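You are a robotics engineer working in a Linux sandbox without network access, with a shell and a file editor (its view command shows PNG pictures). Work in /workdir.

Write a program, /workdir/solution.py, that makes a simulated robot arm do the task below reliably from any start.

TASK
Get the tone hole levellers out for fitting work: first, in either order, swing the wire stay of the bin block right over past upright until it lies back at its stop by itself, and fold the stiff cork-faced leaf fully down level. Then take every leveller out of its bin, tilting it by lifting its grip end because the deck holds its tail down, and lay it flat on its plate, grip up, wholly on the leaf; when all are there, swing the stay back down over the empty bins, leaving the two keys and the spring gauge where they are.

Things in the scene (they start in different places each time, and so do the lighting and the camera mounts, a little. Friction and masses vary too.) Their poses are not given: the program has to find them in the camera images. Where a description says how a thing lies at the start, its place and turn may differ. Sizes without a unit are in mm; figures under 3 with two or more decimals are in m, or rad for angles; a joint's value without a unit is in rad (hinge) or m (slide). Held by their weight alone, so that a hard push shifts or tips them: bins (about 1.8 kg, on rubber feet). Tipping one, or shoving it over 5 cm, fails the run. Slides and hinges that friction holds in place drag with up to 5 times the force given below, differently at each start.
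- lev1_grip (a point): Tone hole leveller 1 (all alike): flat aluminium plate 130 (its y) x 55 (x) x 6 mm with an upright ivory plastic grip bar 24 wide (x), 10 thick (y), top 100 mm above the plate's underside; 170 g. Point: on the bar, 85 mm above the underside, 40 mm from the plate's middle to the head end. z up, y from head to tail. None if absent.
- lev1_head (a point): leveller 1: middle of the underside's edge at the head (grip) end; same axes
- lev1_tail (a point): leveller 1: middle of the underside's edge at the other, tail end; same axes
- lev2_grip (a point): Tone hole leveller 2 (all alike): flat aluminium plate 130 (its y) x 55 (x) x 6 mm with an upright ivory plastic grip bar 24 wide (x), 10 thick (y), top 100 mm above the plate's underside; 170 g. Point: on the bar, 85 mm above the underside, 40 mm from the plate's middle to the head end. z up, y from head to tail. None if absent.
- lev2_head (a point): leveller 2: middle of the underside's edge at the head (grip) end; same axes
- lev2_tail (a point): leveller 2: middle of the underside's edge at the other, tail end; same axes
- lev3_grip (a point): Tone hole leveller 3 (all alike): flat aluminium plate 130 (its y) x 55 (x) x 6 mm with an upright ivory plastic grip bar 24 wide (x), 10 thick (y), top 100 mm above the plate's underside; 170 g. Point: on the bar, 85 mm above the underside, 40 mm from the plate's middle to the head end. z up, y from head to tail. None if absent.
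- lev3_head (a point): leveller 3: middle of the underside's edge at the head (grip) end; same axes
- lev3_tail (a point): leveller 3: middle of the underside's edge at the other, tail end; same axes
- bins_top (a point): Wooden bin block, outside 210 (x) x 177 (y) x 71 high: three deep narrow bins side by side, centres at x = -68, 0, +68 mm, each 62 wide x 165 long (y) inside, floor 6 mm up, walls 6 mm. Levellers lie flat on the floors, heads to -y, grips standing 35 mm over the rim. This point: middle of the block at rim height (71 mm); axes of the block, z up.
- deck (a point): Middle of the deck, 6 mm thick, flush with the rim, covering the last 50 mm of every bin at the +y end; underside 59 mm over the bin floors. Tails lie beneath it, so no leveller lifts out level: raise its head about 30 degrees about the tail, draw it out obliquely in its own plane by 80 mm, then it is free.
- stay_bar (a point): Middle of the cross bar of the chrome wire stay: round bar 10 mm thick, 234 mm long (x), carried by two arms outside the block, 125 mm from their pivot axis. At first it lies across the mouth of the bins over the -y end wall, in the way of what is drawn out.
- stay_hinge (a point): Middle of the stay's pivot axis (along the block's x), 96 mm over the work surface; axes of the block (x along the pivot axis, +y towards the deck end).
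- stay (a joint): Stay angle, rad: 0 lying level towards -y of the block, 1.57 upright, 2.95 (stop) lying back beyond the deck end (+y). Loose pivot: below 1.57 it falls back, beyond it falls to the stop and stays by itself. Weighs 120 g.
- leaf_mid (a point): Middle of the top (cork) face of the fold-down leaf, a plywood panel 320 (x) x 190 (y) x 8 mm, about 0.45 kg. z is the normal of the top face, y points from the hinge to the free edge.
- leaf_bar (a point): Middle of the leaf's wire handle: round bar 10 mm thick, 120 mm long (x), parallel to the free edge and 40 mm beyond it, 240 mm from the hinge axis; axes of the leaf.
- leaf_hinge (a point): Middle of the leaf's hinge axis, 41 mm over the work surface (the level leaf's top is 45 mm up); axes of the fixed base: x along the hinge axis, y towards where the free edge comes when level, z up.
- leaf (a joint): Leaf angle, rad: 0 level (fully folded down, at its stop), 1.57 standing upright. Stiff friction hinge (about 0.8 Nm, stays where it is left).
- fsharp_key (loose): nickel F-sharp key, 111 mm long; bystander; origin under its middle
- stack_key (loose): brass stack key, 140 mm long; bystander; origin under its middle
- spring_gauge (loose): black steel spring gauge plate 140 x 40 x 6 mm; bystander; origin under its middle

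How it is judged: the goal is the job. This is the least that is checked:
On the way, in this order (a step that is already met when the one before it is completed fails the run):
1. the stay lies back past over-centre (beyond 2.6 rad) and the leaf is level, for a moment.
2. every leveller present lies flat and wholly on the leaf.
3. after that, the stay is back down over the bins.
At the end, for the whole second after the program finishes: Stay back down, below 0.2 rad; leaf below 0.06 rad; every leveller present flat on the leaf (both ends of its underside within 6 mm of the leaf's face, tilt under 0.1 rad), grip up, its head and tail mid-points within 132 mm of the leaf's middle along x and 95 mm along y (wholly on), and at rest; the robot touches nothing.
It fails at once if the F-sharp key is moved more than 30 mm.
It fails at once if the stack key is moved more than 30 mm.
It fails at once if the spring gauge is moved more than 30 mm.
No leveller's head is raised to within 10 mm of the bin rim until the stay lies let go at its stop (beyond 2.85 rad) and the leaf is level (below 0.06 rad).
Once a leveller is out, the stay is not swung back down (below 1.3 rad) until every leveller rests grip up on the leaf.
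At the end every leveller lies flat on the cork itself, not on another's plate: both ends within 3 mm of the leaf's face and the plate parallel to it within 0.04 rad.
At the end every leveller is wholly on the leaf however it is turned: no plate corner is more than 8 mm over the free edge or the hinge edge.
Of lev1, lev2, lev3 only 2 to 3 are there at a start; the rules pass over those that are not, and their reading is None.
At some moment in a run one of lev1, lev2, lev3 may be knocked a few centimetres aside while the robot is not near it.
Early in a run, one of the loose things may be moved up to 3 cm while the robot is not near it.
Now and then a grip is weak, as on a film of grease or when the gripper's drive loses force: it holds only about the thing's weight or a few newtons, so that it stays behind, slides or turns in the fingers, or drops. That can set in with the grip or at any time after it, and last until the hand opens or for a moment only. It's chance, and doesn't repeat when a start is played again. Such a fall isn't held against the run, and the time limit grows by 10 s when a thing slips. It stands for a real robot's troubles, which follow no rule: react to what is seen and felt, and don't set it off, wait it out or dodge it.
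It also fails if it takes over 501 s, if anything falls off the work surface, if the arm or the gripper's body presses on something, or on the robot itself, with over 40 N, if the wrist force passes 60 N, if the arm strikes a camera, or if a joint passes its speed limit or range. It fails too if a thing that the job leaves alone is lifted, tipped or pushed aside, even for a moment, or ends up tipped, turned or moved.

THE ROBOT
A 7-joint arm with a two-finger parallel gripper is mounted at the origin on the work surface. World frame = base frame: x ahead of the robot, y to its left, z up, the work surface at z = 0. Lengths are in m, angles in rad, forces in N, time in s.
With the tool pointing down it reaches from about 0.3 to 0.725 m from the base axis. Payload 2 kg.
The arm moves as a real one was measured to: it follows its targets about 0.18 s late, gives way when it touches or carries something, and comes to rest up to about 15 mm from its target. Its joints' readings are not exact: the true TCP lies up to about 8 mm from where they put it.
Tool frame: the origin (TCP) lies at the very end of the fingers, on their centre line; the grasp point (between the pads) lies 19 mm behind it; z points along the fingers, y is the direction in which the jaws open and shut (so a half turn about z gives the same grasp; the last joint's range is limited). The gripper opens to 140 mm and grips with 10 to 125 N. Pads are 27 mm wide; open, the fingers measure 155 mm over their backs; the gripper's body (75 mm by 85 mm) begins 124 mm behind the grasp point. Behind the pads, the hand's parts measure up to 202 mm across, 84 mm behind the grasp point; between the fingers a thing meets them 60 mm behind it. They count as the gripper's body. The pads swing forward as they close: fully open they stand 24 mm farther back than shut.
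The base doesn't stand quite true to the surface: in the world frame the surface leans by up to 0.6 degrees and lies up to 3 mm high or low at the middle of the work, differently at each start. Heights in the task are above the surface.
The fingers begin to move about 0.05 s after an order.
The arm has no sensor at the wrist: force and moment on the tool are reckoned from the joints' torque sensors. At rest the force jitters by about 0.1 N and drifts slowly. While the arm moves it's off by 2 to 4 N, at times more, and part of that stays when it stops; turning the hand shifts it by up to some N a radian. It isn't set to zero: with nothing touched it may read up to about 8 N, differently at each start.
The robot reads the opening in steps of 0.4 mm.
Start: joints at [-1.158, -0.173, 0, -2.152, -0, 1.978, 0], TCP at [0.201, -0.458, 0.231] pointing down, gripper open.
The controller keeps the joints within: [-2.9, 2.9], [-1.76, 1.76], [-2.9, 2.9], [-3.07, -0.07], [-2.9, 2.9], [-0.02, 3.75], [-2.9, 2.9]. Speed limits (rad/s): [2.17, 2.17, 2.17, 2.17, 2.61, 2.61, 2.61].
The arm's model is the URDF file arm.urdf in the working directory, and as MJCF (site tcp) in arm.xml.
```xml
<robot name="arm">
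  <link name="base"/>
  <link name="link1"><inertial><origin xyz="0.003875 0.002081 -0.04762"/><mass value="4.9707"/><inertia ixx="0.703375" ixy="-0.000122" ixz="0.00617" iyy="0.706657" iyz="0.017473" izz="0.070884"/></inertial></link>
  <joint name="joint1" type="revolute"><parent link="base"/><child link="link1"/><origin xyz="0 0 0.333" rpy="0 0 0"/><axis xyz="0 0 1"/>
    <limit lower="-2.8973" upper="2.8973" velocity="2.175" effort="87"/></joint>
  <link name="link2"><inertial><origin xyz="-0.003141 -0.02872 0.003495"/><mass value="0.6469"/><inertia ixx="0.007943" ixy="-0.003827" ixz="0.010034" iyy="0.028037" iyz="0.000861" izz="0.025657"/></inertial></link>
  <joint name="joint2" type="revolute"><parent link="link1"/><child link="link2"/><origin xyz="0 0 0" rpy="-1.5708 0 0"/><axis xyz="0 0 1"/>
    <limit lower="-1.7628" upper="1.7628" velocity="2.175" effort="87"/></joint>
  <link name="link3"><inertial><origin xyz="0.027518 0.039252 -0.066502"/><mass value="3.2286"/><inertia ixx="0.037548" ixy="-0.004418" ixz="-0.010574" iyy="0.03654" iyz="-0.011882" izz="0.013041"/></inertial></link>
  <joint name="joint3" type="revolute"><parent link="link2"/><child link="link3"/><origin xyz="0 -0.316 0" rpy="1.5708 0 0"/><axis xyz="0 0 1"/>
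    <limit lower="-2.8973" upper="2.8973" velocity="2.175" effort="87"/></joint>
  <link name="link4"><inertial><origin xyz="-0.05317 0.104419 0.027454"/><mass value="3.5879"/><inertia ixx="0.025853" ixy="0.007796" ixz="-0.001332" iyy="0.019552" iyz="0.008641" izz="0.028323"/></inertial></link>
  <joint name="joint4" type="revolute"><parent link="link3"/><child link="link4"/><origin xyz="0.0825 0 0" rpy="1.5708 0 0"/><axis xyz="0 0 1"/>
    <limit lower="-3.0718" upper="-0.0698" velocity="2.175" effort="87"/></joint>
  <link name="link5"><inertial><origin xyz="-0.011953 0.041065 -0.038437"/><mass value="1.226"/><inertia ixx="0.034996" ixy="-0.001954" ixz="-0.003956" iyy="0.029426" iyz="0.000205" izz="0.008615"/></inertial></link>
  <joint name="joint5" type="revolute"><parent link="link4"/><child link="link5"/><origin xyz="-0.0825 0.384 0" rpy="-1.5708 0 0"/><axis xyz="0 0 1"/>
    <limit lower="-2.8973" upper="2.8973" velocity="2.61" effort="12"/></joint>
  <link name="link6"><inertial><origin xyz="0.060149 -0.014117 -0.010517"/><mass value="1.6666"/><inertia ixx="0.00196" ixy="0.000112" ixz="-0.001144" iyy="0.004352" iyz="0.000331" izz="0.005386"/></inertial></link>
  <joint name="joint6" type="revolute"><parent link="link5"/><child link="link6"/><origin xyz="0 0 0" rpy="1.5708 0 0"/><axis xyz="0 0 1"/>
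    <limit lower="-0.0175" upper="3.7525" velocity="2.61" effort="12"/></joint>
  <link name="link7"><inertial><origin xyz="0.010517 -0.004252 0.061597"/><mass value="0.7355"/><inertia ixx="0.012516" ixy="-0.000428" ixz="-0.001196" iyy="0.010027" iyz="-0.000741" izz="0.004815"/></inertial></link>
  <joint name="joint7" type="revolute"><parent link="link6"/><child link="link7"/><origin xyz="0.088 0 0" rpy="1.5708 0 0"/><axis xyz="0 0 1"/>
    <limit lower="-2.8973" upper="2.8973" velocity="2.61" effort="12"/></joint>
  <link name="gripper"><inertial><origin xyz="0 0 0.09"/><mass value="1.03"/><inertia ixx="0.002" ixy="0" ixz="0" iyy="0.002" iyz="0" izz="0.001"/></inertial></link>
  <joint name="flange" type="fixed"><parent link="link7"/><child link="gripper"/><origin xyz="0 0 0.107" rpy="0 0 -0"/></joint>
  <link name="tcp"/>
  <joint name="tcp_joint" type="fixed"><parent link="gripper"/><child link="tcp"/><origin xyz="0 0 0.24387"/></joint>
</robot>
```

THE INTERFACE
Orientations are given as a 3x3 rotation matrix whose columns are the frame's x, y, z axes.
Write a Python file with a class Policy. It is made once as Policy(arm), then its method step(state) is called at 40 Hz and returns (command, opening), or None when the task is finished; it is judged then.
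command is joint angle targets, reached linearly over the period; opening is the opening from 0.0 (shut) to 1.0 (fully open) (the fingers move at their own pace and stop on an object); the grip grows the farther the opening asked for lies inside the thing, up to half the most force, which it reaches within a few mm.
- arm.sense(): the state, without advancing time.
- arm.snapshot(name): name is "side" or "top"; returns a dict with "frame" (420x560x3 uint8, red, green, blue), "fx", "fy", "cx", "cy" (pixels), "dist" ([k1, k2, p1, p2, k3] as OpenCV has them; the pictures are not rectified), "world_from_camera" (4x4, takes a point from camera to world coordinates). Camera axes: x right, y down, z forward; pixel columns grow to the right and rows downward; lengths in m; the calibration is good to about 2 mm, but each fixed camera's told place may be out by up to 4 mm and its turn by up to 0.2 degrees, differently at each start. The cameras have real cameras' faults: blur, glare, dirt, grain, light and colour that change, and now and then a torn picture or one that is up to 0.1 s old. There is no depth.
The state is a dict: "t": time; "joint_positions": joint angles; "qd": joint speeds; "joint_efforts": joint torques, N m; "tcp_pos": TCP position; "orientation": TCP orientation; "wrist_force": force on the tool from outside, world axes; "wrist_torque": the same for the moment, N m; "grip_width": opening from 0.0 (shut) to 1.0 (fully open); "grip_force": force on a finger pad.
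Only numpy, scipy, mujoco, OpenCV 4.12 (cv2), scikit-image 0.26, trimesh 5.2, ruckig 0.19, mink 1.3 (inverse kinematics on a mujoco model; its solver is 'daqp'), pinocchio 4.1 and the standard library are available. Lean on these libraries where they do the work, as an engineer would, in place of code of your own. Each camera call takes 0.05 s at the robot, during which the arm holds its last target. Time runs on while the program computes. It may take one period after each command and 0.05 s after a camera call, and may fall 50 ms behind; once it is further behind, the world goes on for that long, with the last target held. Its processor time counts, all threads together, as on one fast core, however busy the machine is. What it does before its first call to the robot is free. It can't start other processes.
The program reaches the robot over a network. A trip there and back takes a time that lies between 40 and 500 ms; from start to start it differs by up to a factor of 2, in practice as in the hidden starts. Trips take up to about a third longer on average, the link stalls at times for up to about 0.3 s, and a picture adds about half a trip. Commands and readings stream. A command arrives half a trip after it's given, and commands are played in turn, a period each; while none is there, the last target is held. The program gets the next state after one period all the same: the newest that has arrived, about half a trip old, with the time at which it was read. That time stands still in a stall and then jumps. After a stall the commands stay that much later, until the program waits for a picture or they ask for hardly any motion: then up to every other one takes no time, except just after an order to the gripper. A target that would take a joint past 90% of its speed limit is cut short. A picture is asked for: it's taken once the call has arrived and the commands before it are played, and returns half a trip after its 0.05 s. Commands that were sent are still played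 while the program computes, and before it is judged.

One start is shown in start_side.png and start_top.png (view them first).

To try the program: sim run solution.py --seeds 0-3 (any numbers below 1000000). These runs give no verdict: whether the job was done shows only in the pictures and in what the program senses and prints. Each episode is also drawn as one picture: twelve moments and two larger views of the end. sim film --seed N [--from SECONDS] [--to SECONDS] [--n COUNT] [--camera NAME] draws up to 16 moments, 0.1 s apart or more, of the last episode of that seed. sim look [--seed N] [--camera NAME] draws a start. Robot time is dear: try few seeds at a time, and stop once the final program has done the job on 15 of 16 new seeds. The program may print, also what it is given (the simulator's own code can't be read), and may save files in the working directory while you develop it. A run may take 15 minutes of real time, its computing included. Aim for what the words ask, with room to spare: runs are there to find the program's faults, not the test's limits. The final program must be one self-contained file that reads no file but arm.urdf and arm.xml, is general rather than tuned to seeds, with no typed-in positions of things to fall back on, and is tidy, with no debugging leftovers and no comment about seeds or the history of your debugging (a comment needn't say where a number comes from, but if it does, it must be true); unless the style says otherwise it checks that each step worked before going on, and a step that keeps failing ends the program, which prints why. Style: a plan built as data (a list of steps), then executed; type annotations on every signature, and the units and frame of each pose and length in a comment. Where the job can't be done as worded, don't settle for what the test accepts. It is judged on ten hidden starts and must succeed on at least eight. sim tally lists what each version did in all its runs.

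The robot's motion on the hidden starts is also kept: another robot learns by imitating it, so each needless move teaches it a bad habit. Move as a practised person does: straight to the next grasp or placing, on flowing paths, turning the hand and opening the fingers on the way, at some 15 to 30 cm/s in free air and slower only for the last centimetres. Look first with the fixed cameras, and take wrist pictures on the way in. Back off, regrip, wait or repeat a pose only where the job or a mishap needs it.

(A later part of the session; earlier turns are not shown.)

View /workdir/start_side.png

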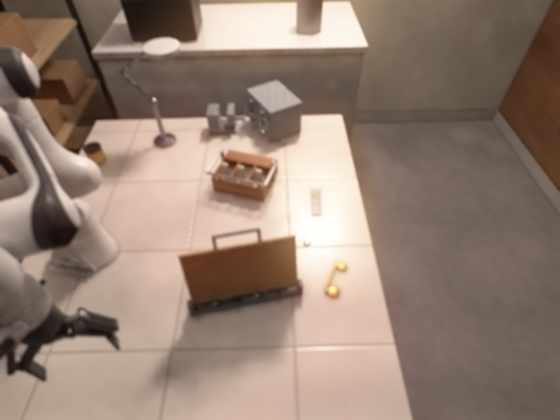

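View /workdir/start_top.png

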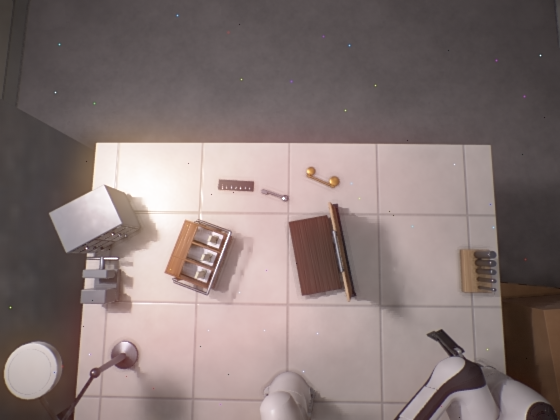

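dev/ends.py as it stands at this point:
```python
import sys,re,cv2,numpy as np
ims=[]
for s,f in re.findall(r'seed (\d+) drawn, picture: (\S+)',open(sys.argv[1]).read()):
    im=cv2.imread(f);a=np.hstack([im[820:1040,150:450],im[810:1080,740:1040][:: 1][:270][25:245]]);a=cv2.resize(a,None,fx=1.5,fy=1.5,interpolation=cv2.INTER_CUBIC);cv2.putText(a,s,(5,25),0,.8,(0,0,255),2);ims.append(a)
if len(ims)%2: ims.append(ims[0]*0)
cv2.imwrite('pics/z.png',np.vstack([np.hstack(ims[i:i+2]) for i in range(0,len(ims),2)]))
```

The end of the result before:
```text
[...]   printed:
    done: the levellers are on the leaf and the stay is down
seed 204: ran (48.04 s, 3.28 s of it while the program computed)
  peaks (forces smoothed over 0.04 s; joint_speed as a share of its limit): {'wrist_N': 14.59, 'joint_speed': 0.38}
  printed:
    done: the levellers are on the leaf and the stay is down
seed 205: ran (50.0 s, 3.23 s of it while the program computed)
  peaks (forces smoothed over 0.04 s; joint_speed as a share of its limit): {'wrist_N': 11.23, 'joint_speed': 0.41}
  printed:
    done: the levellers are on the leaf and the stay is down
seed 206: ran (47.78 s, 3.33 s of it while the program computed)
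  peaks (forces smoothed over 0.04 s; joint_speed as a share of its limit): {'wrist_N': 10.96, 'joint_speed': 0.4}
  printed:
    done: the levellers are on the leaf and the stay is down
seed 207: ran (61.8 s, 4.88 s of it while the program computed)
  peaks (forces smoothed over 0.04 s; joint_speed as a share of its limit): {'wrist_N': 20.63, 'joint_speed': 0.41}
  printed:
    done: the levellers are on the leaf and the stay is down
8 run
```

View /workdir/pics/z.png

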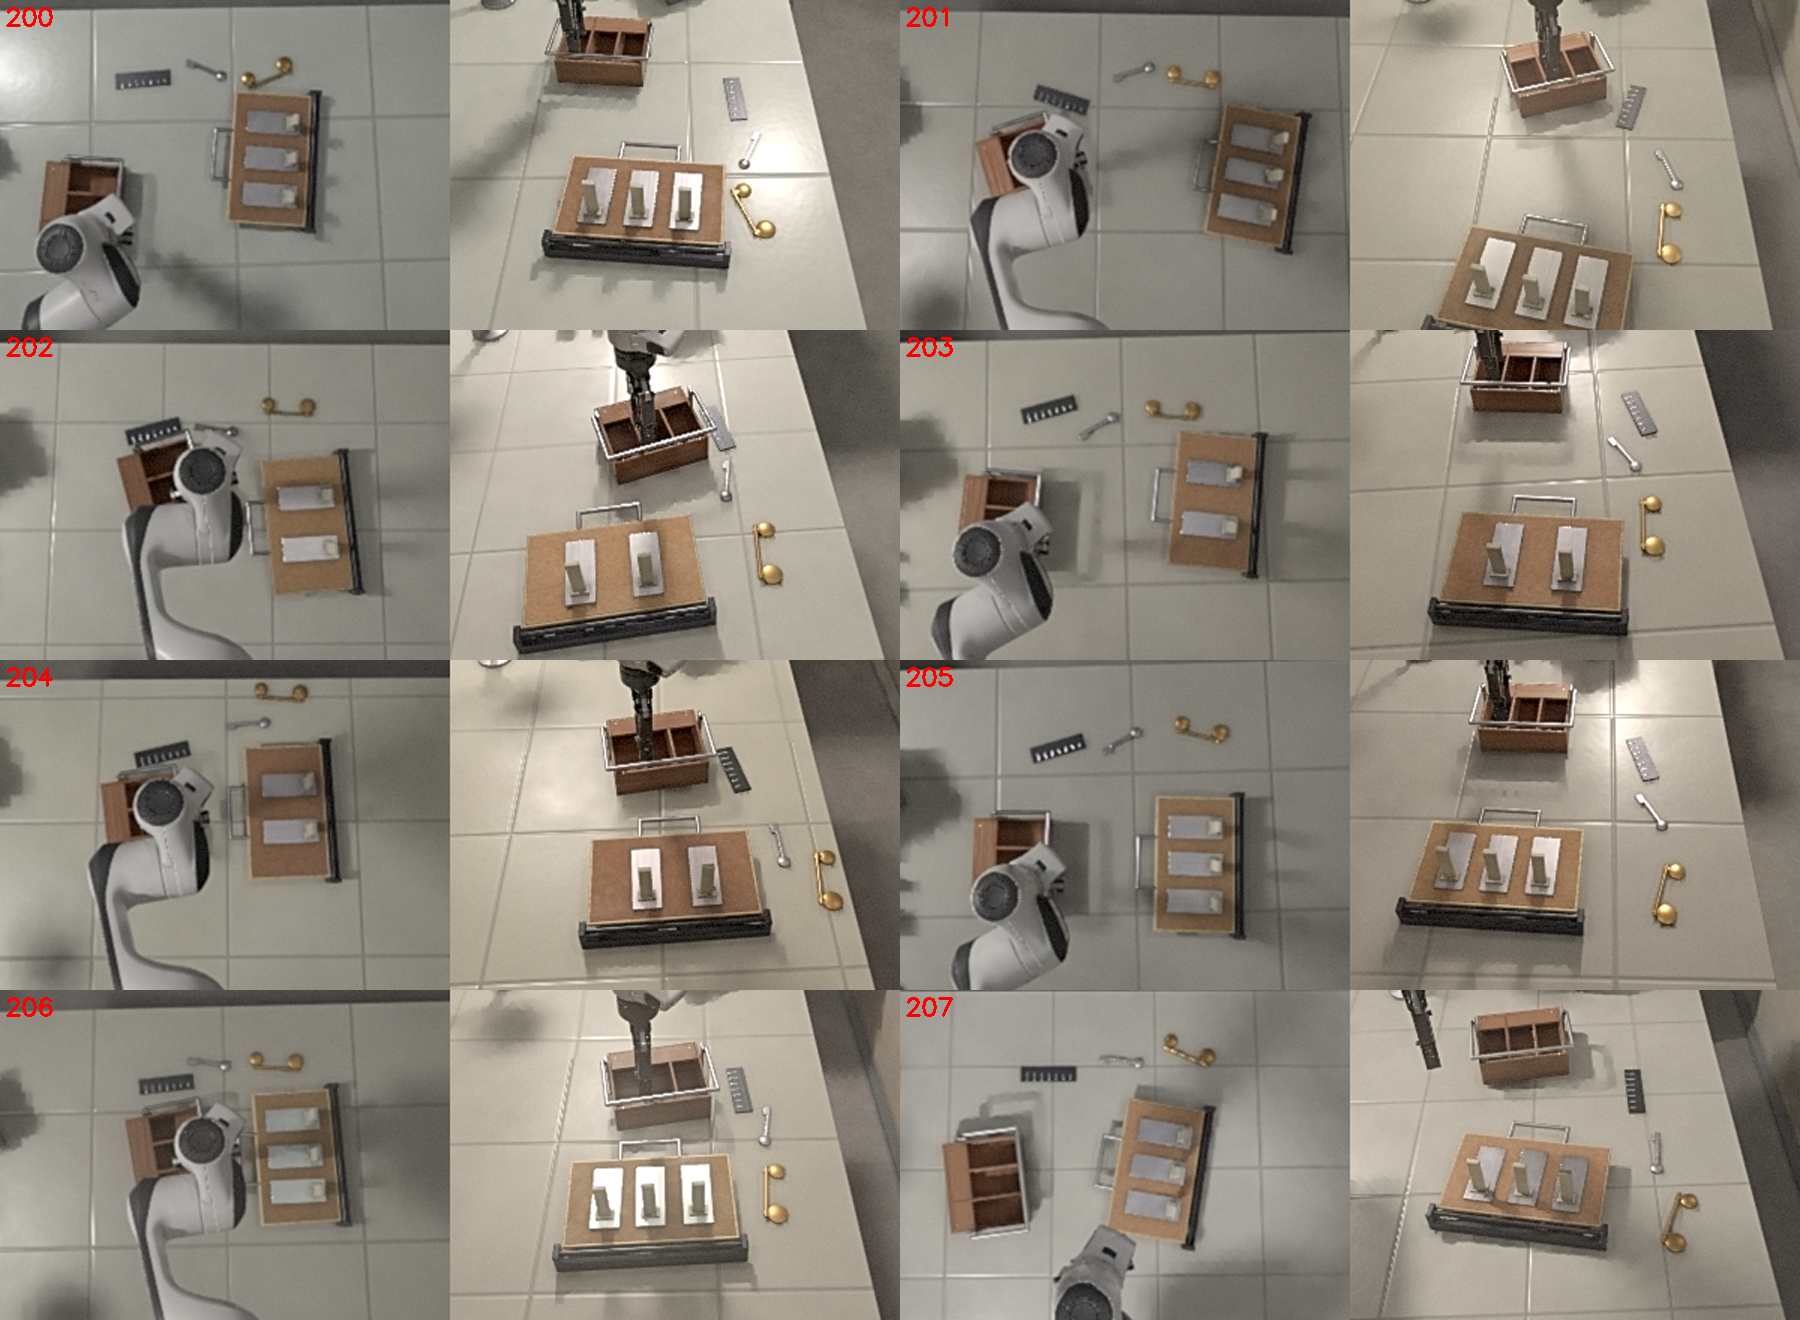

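```bash
cd /workdir; sim run solution.py --seeds 208-215 > dev/f2; grep -v drawn dev/f2; python3 dev/ends.py dev/f2; python3 -c "
import re,cv2,numpy as np
F=dict(re.findall(r'seed (\d+) drawn, picture: (\S+)',open('dev/f1').read()))
cv2.imwrite('pics/p.png',np.vstack([cv2.imread(F[s])[225:675] for s in ('202','204','207')]))"
```

View /workdir/pics/z.png

View /workdir/pics/p.png

```text
seed 208: ran (57.91 s, 3.86 s of it while the program computed)
  peaks (forces smoothed over 0.04 s; joint_speed as a share of its limit): {'wrist_N': 10.87, 'joint_speed': 0.42}
  printed:
    done: the levellers are on the leaf and the stay is down
seed 209: ran (45.58 s, 3.01 s of it while the program computed)
  peaks (forces smoothed over 0.04 s; joint_speed as a share of its limit): {'wrist_N': 19.85, 'joint_speed': 0.41}
  printed:
    done: the levellers are on the leaf and the stay is down
seed 210: ran (44.15 s, 3.06 s of it while the program computed)
  peaks (forces smoothed over 0.04 s; joint_speed as a share of its limit): {'wrist_N': 11.68, 'joint_speed': 0.41}
  printed:
    done: the levellers are on the leaf and the stay is down
seed 211: ran (47.52 s, 3.43 s of it while the program computed)
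  peaks (forces smoothed over 0.04 s; joint_speed as a share of its limit): {'wrist_N': 13.37, 'joint_speed': 0.41}
  printed:
    done: the levellers are on the leaf and the stay is down
seed 212: ran (40.32 s, 2.92 s of it while the program computed)
  peaks (forces smoothed over 0.04 s; joint_speed as a share of its limit): {'wrist_N': 12.6, 'joint_speed': 0.4}
  printed:
    done: the levellers are on the leaf and the stay is down
seed 213: ran (42.85 s, 2.9 s of it while the program computed)
  peaks (forces smoothed over 0.04 s; joint_speed as a share of its limit): {'wrist_N': 11.51, 'joint_speed': 0.43}
  printed:
    done: the levellers are on the leaf and the stay is down
seed 214: ran (43.62 s, 3.12 s of it while the program computed)
  peaks (forces smoothed over 0.04 s; joint_speed as a share of its limit): {'wrist_N': 11.29, 'joint_speed': 0.39}
  printed:
    done: the levellers are on the leaf and the stay is down
seed 215: ran (41.13 s, 2.85 s of it while the program computed)
  peaks (forces smoothed over 0.04 s; joint_speed as a share of its limit): {'wrist_N': 15.41, 'joint_speed': 0.41}
  printed:
    done: the levellers are on the leaf and the stay is down
8 run
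```

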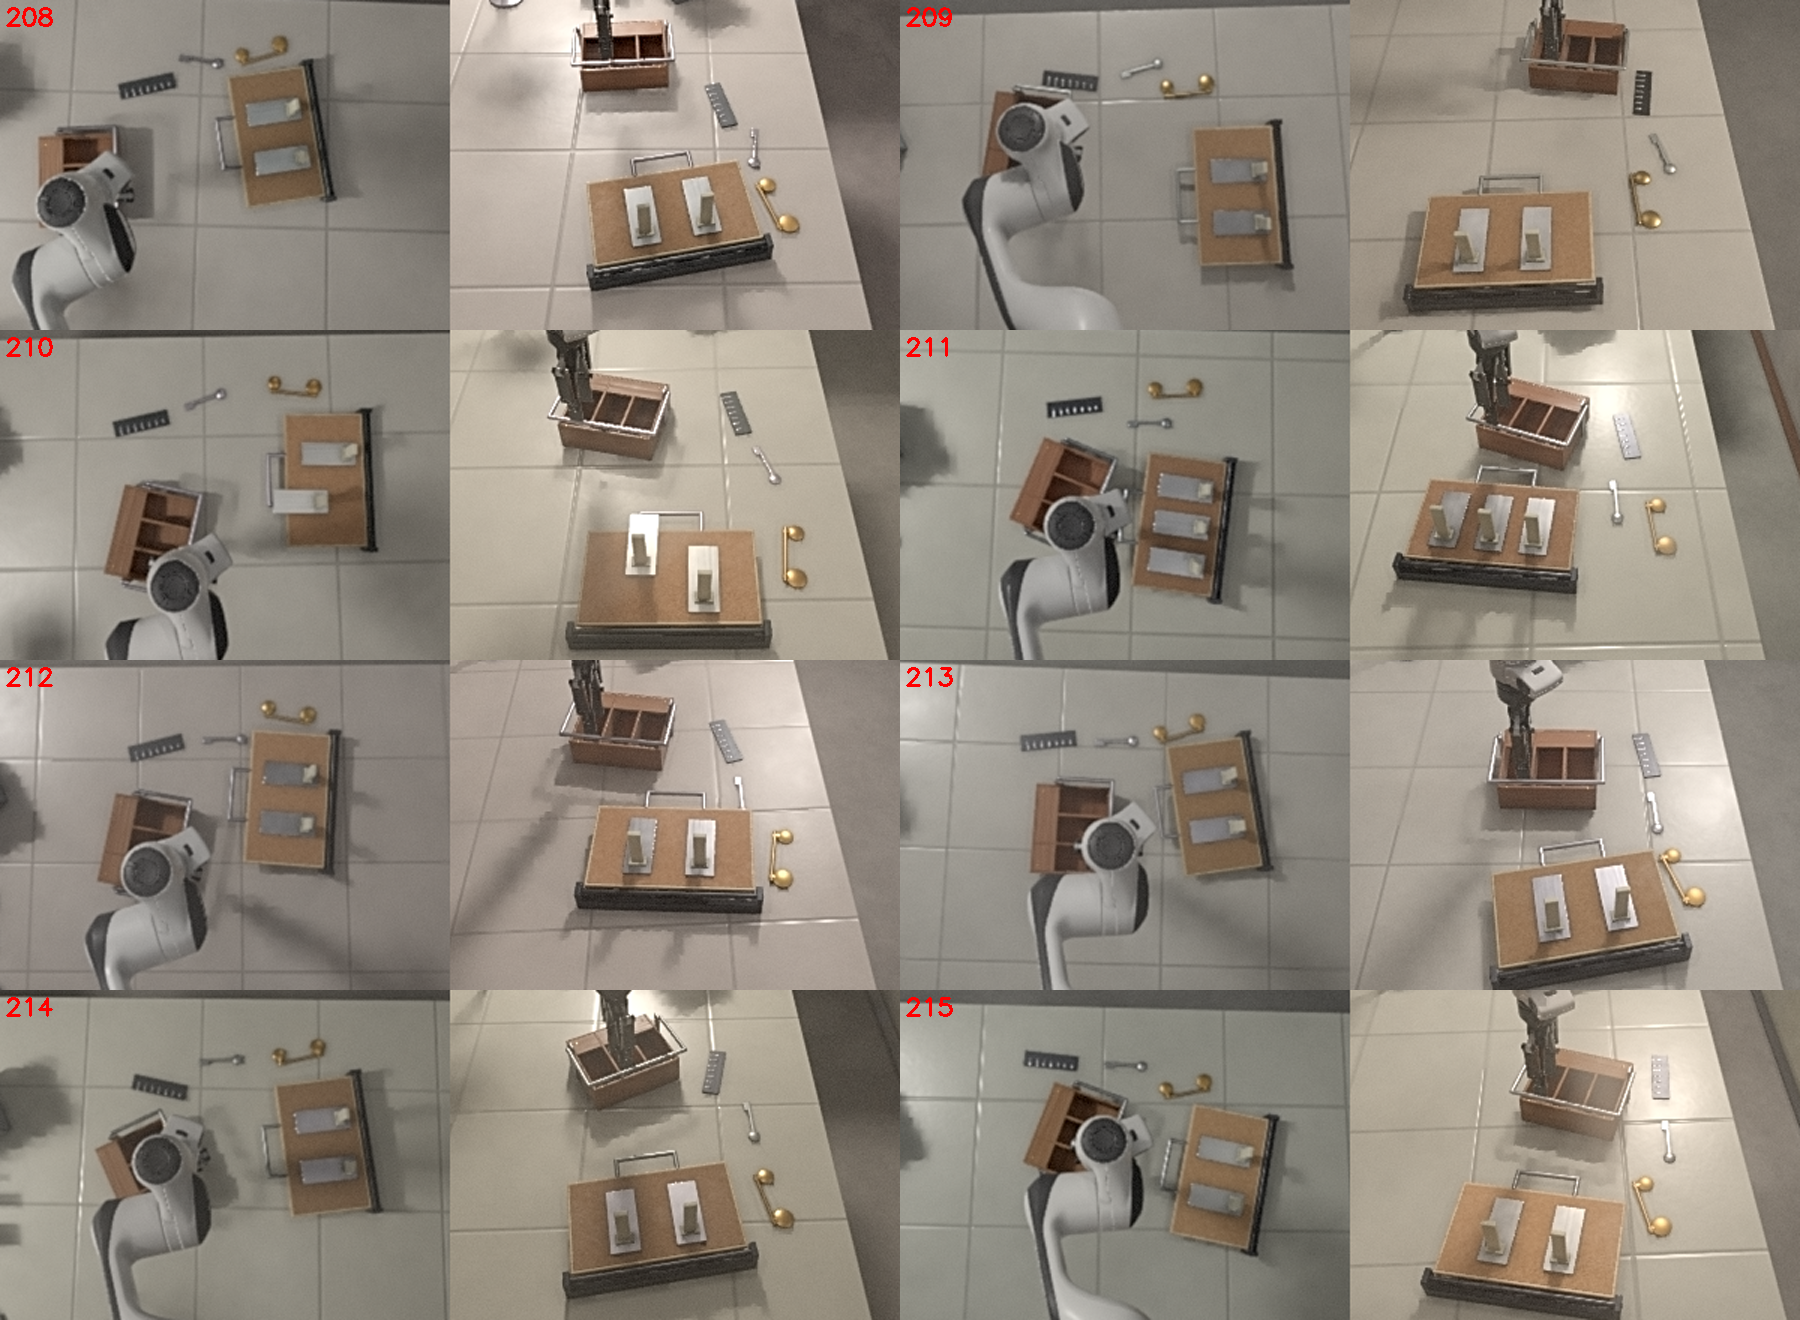

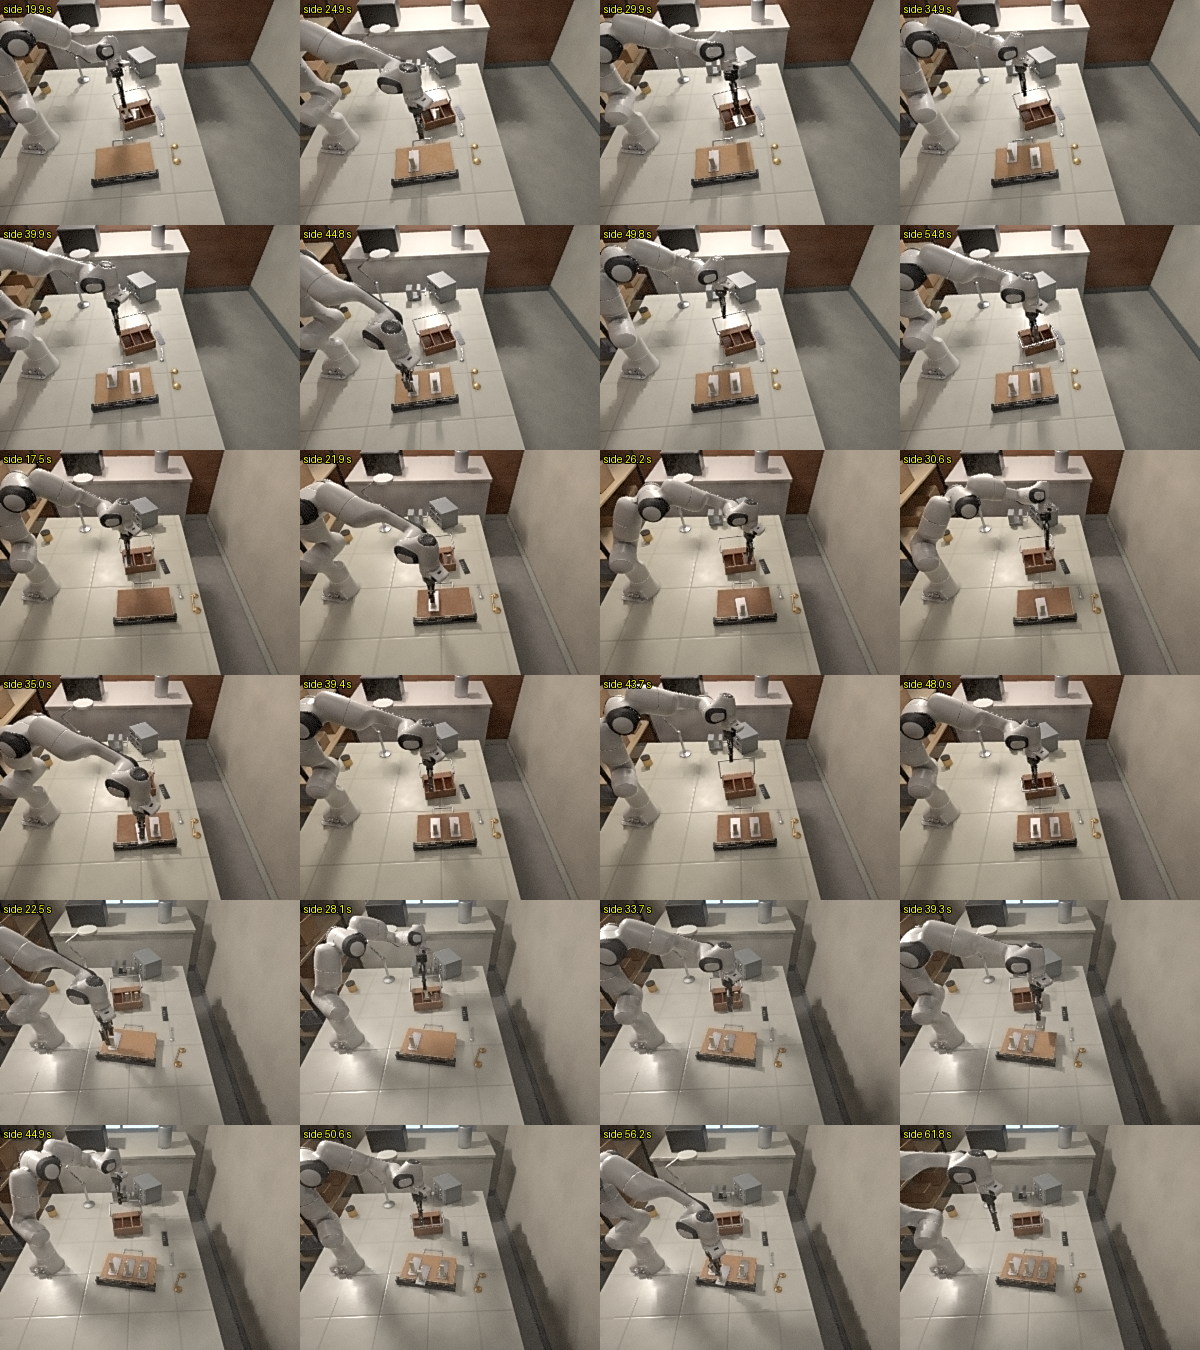

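```bash
cd /workdir; sim film --seed 210 --from 39.6 --to 44.1 --n 16 --camera side; cp $(ls -t pics/part* | head -1) pics/p.png
```

View /workdir/pics/p.png

```text
picture: /workdir/pics/part_4_210.png
```

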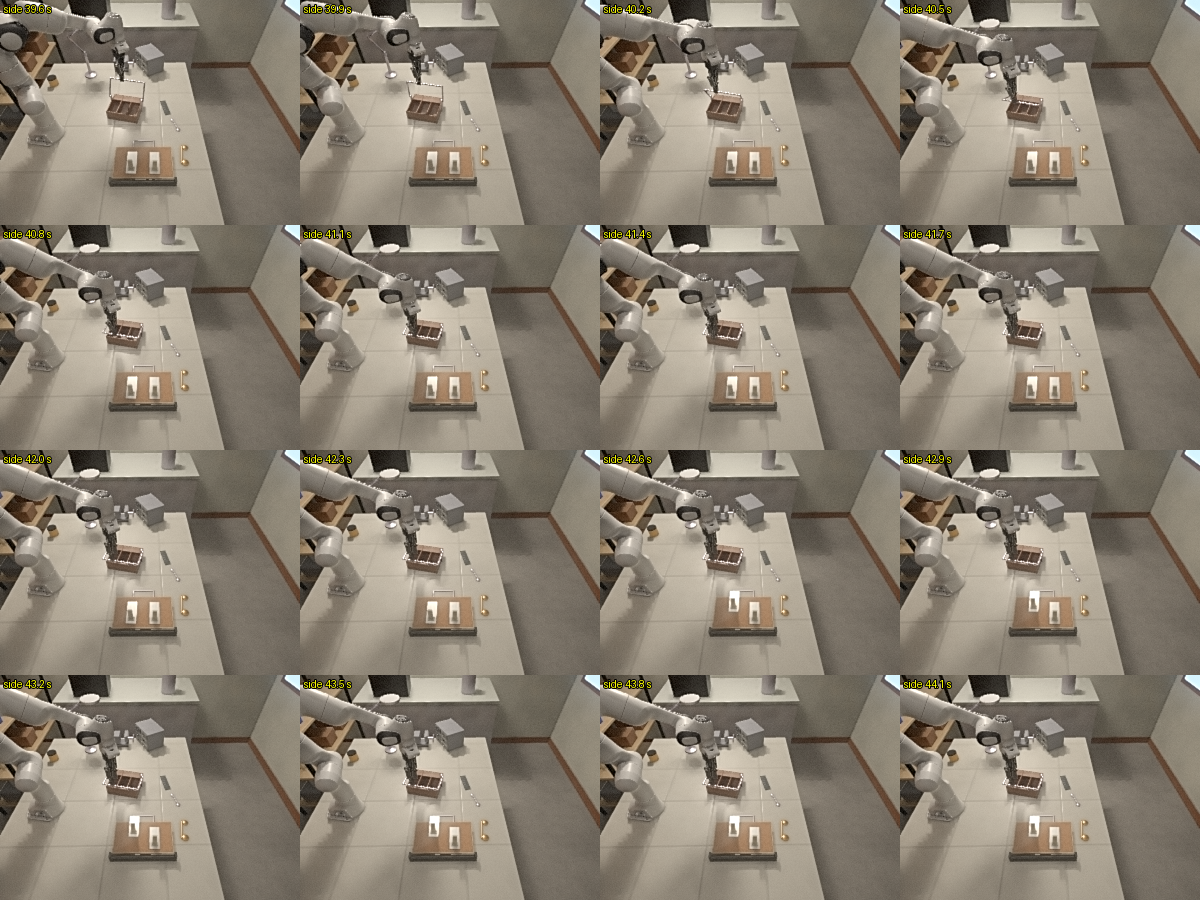

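```bash
cd /workdir; python3 - <<'E'
import ast,re
s=open('solution.py').read();t=ast.parse(s)
for n in ast.walk(t):
    if isinstance(n,ast.FunctionDef):
        if n.returns is None or any(a.annotation is None and a.arg!='self' for a in n.args.args): print('untyped',n.name)
        if len(re.findall(r'\b'+n.name+r'\b',s))<2: print('unused',n.name)
    if isinstance(n,ast.alias) and len(re.findall(r'\b'+(n.asname or n.name)+r'\b',s))<2: print('unused',n.name)
print([w for w in set(re.findall(r'\b[A-Z][A-Z_]{3,}\b',s)) if s.count(w)<2], len(s.splitlines()))
E
grep -niE 'seed|debug|pickle|open\(' solution.py; sim tally
```

```text
unused annotations
['MJCF', 'BORDER_REPLICATE', 'INTER_LINEAR'] 1462
versions 1-1: 4 runs
version 2, dev/grab.py: 20 runs, on seeds 4-23; peak wrist force 0 N, highest fall 0 mm, largest shift of a thing to be left alone 0 mm
version 3, dev/idn.py: 2 runs, on seeds 1-2; peak wrist force 1 N, highest fall 0 mm, largest shift of a thing to be left alone 0 mm
version 4, dev/run.py: 2 runs, on seeds 1-2; peak wrist force 16 N, highest fall 0 mm, largest shift of a thing to be left alone 0 mm
version 5, dev/run.py: 5 runs, on seeds 9-13; peak wrist force 12 N, highest fall 104 mm, largest shift of a thing to be left alone 0 mm
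version 6, dev/run.py: 4 runs, on seeds 3-6; peak wrist force 21 N, highest fall 0 mm, largest shift of a thing to be left alone 0 mm
version 7, dev/runi.py: 6 runs, on seeds 14-19; peak wrist force 60 N, highest fall 13 mm, largest shift of a thing to be left alone 0 mm
version 8, dev/run.py: 1 runs, on seeds 17; peak wrist force 11 N, highest fall 0 mm, largest shift of a thing to be left alone 0 mm
version 9, dev/runi.py: 4 runs, on seeds 20-23; peak wrist force 17 N, highest fall 66 mm, largest shift of a thing to be left alone 0 mm
version 10, dev/runi.py: 4 runs, on seeds 20-23; peak wrist force 34 N, highest fall 69 mm, largest shift of a thing to be left alone 0 mm
version 11, dev/runi.py: 4 runs, on seeds 20-21,24-25; peak wrist force 15 N, highest fall 117 mm, largest shift of a thing to be left alone 0 mm
version 12, solution.py: 8 runs, on seeds 100-107; peak wrist force 15 N, highest fall 0 mm, largest shift of a thing to be left alone 0 mm
version 13, solution.py as it stands: 16 runs, on seeds 200-215; peak wrist force 21 N, highest fall 0 mm, largest shift of a thing to be left alone 0 mm
```

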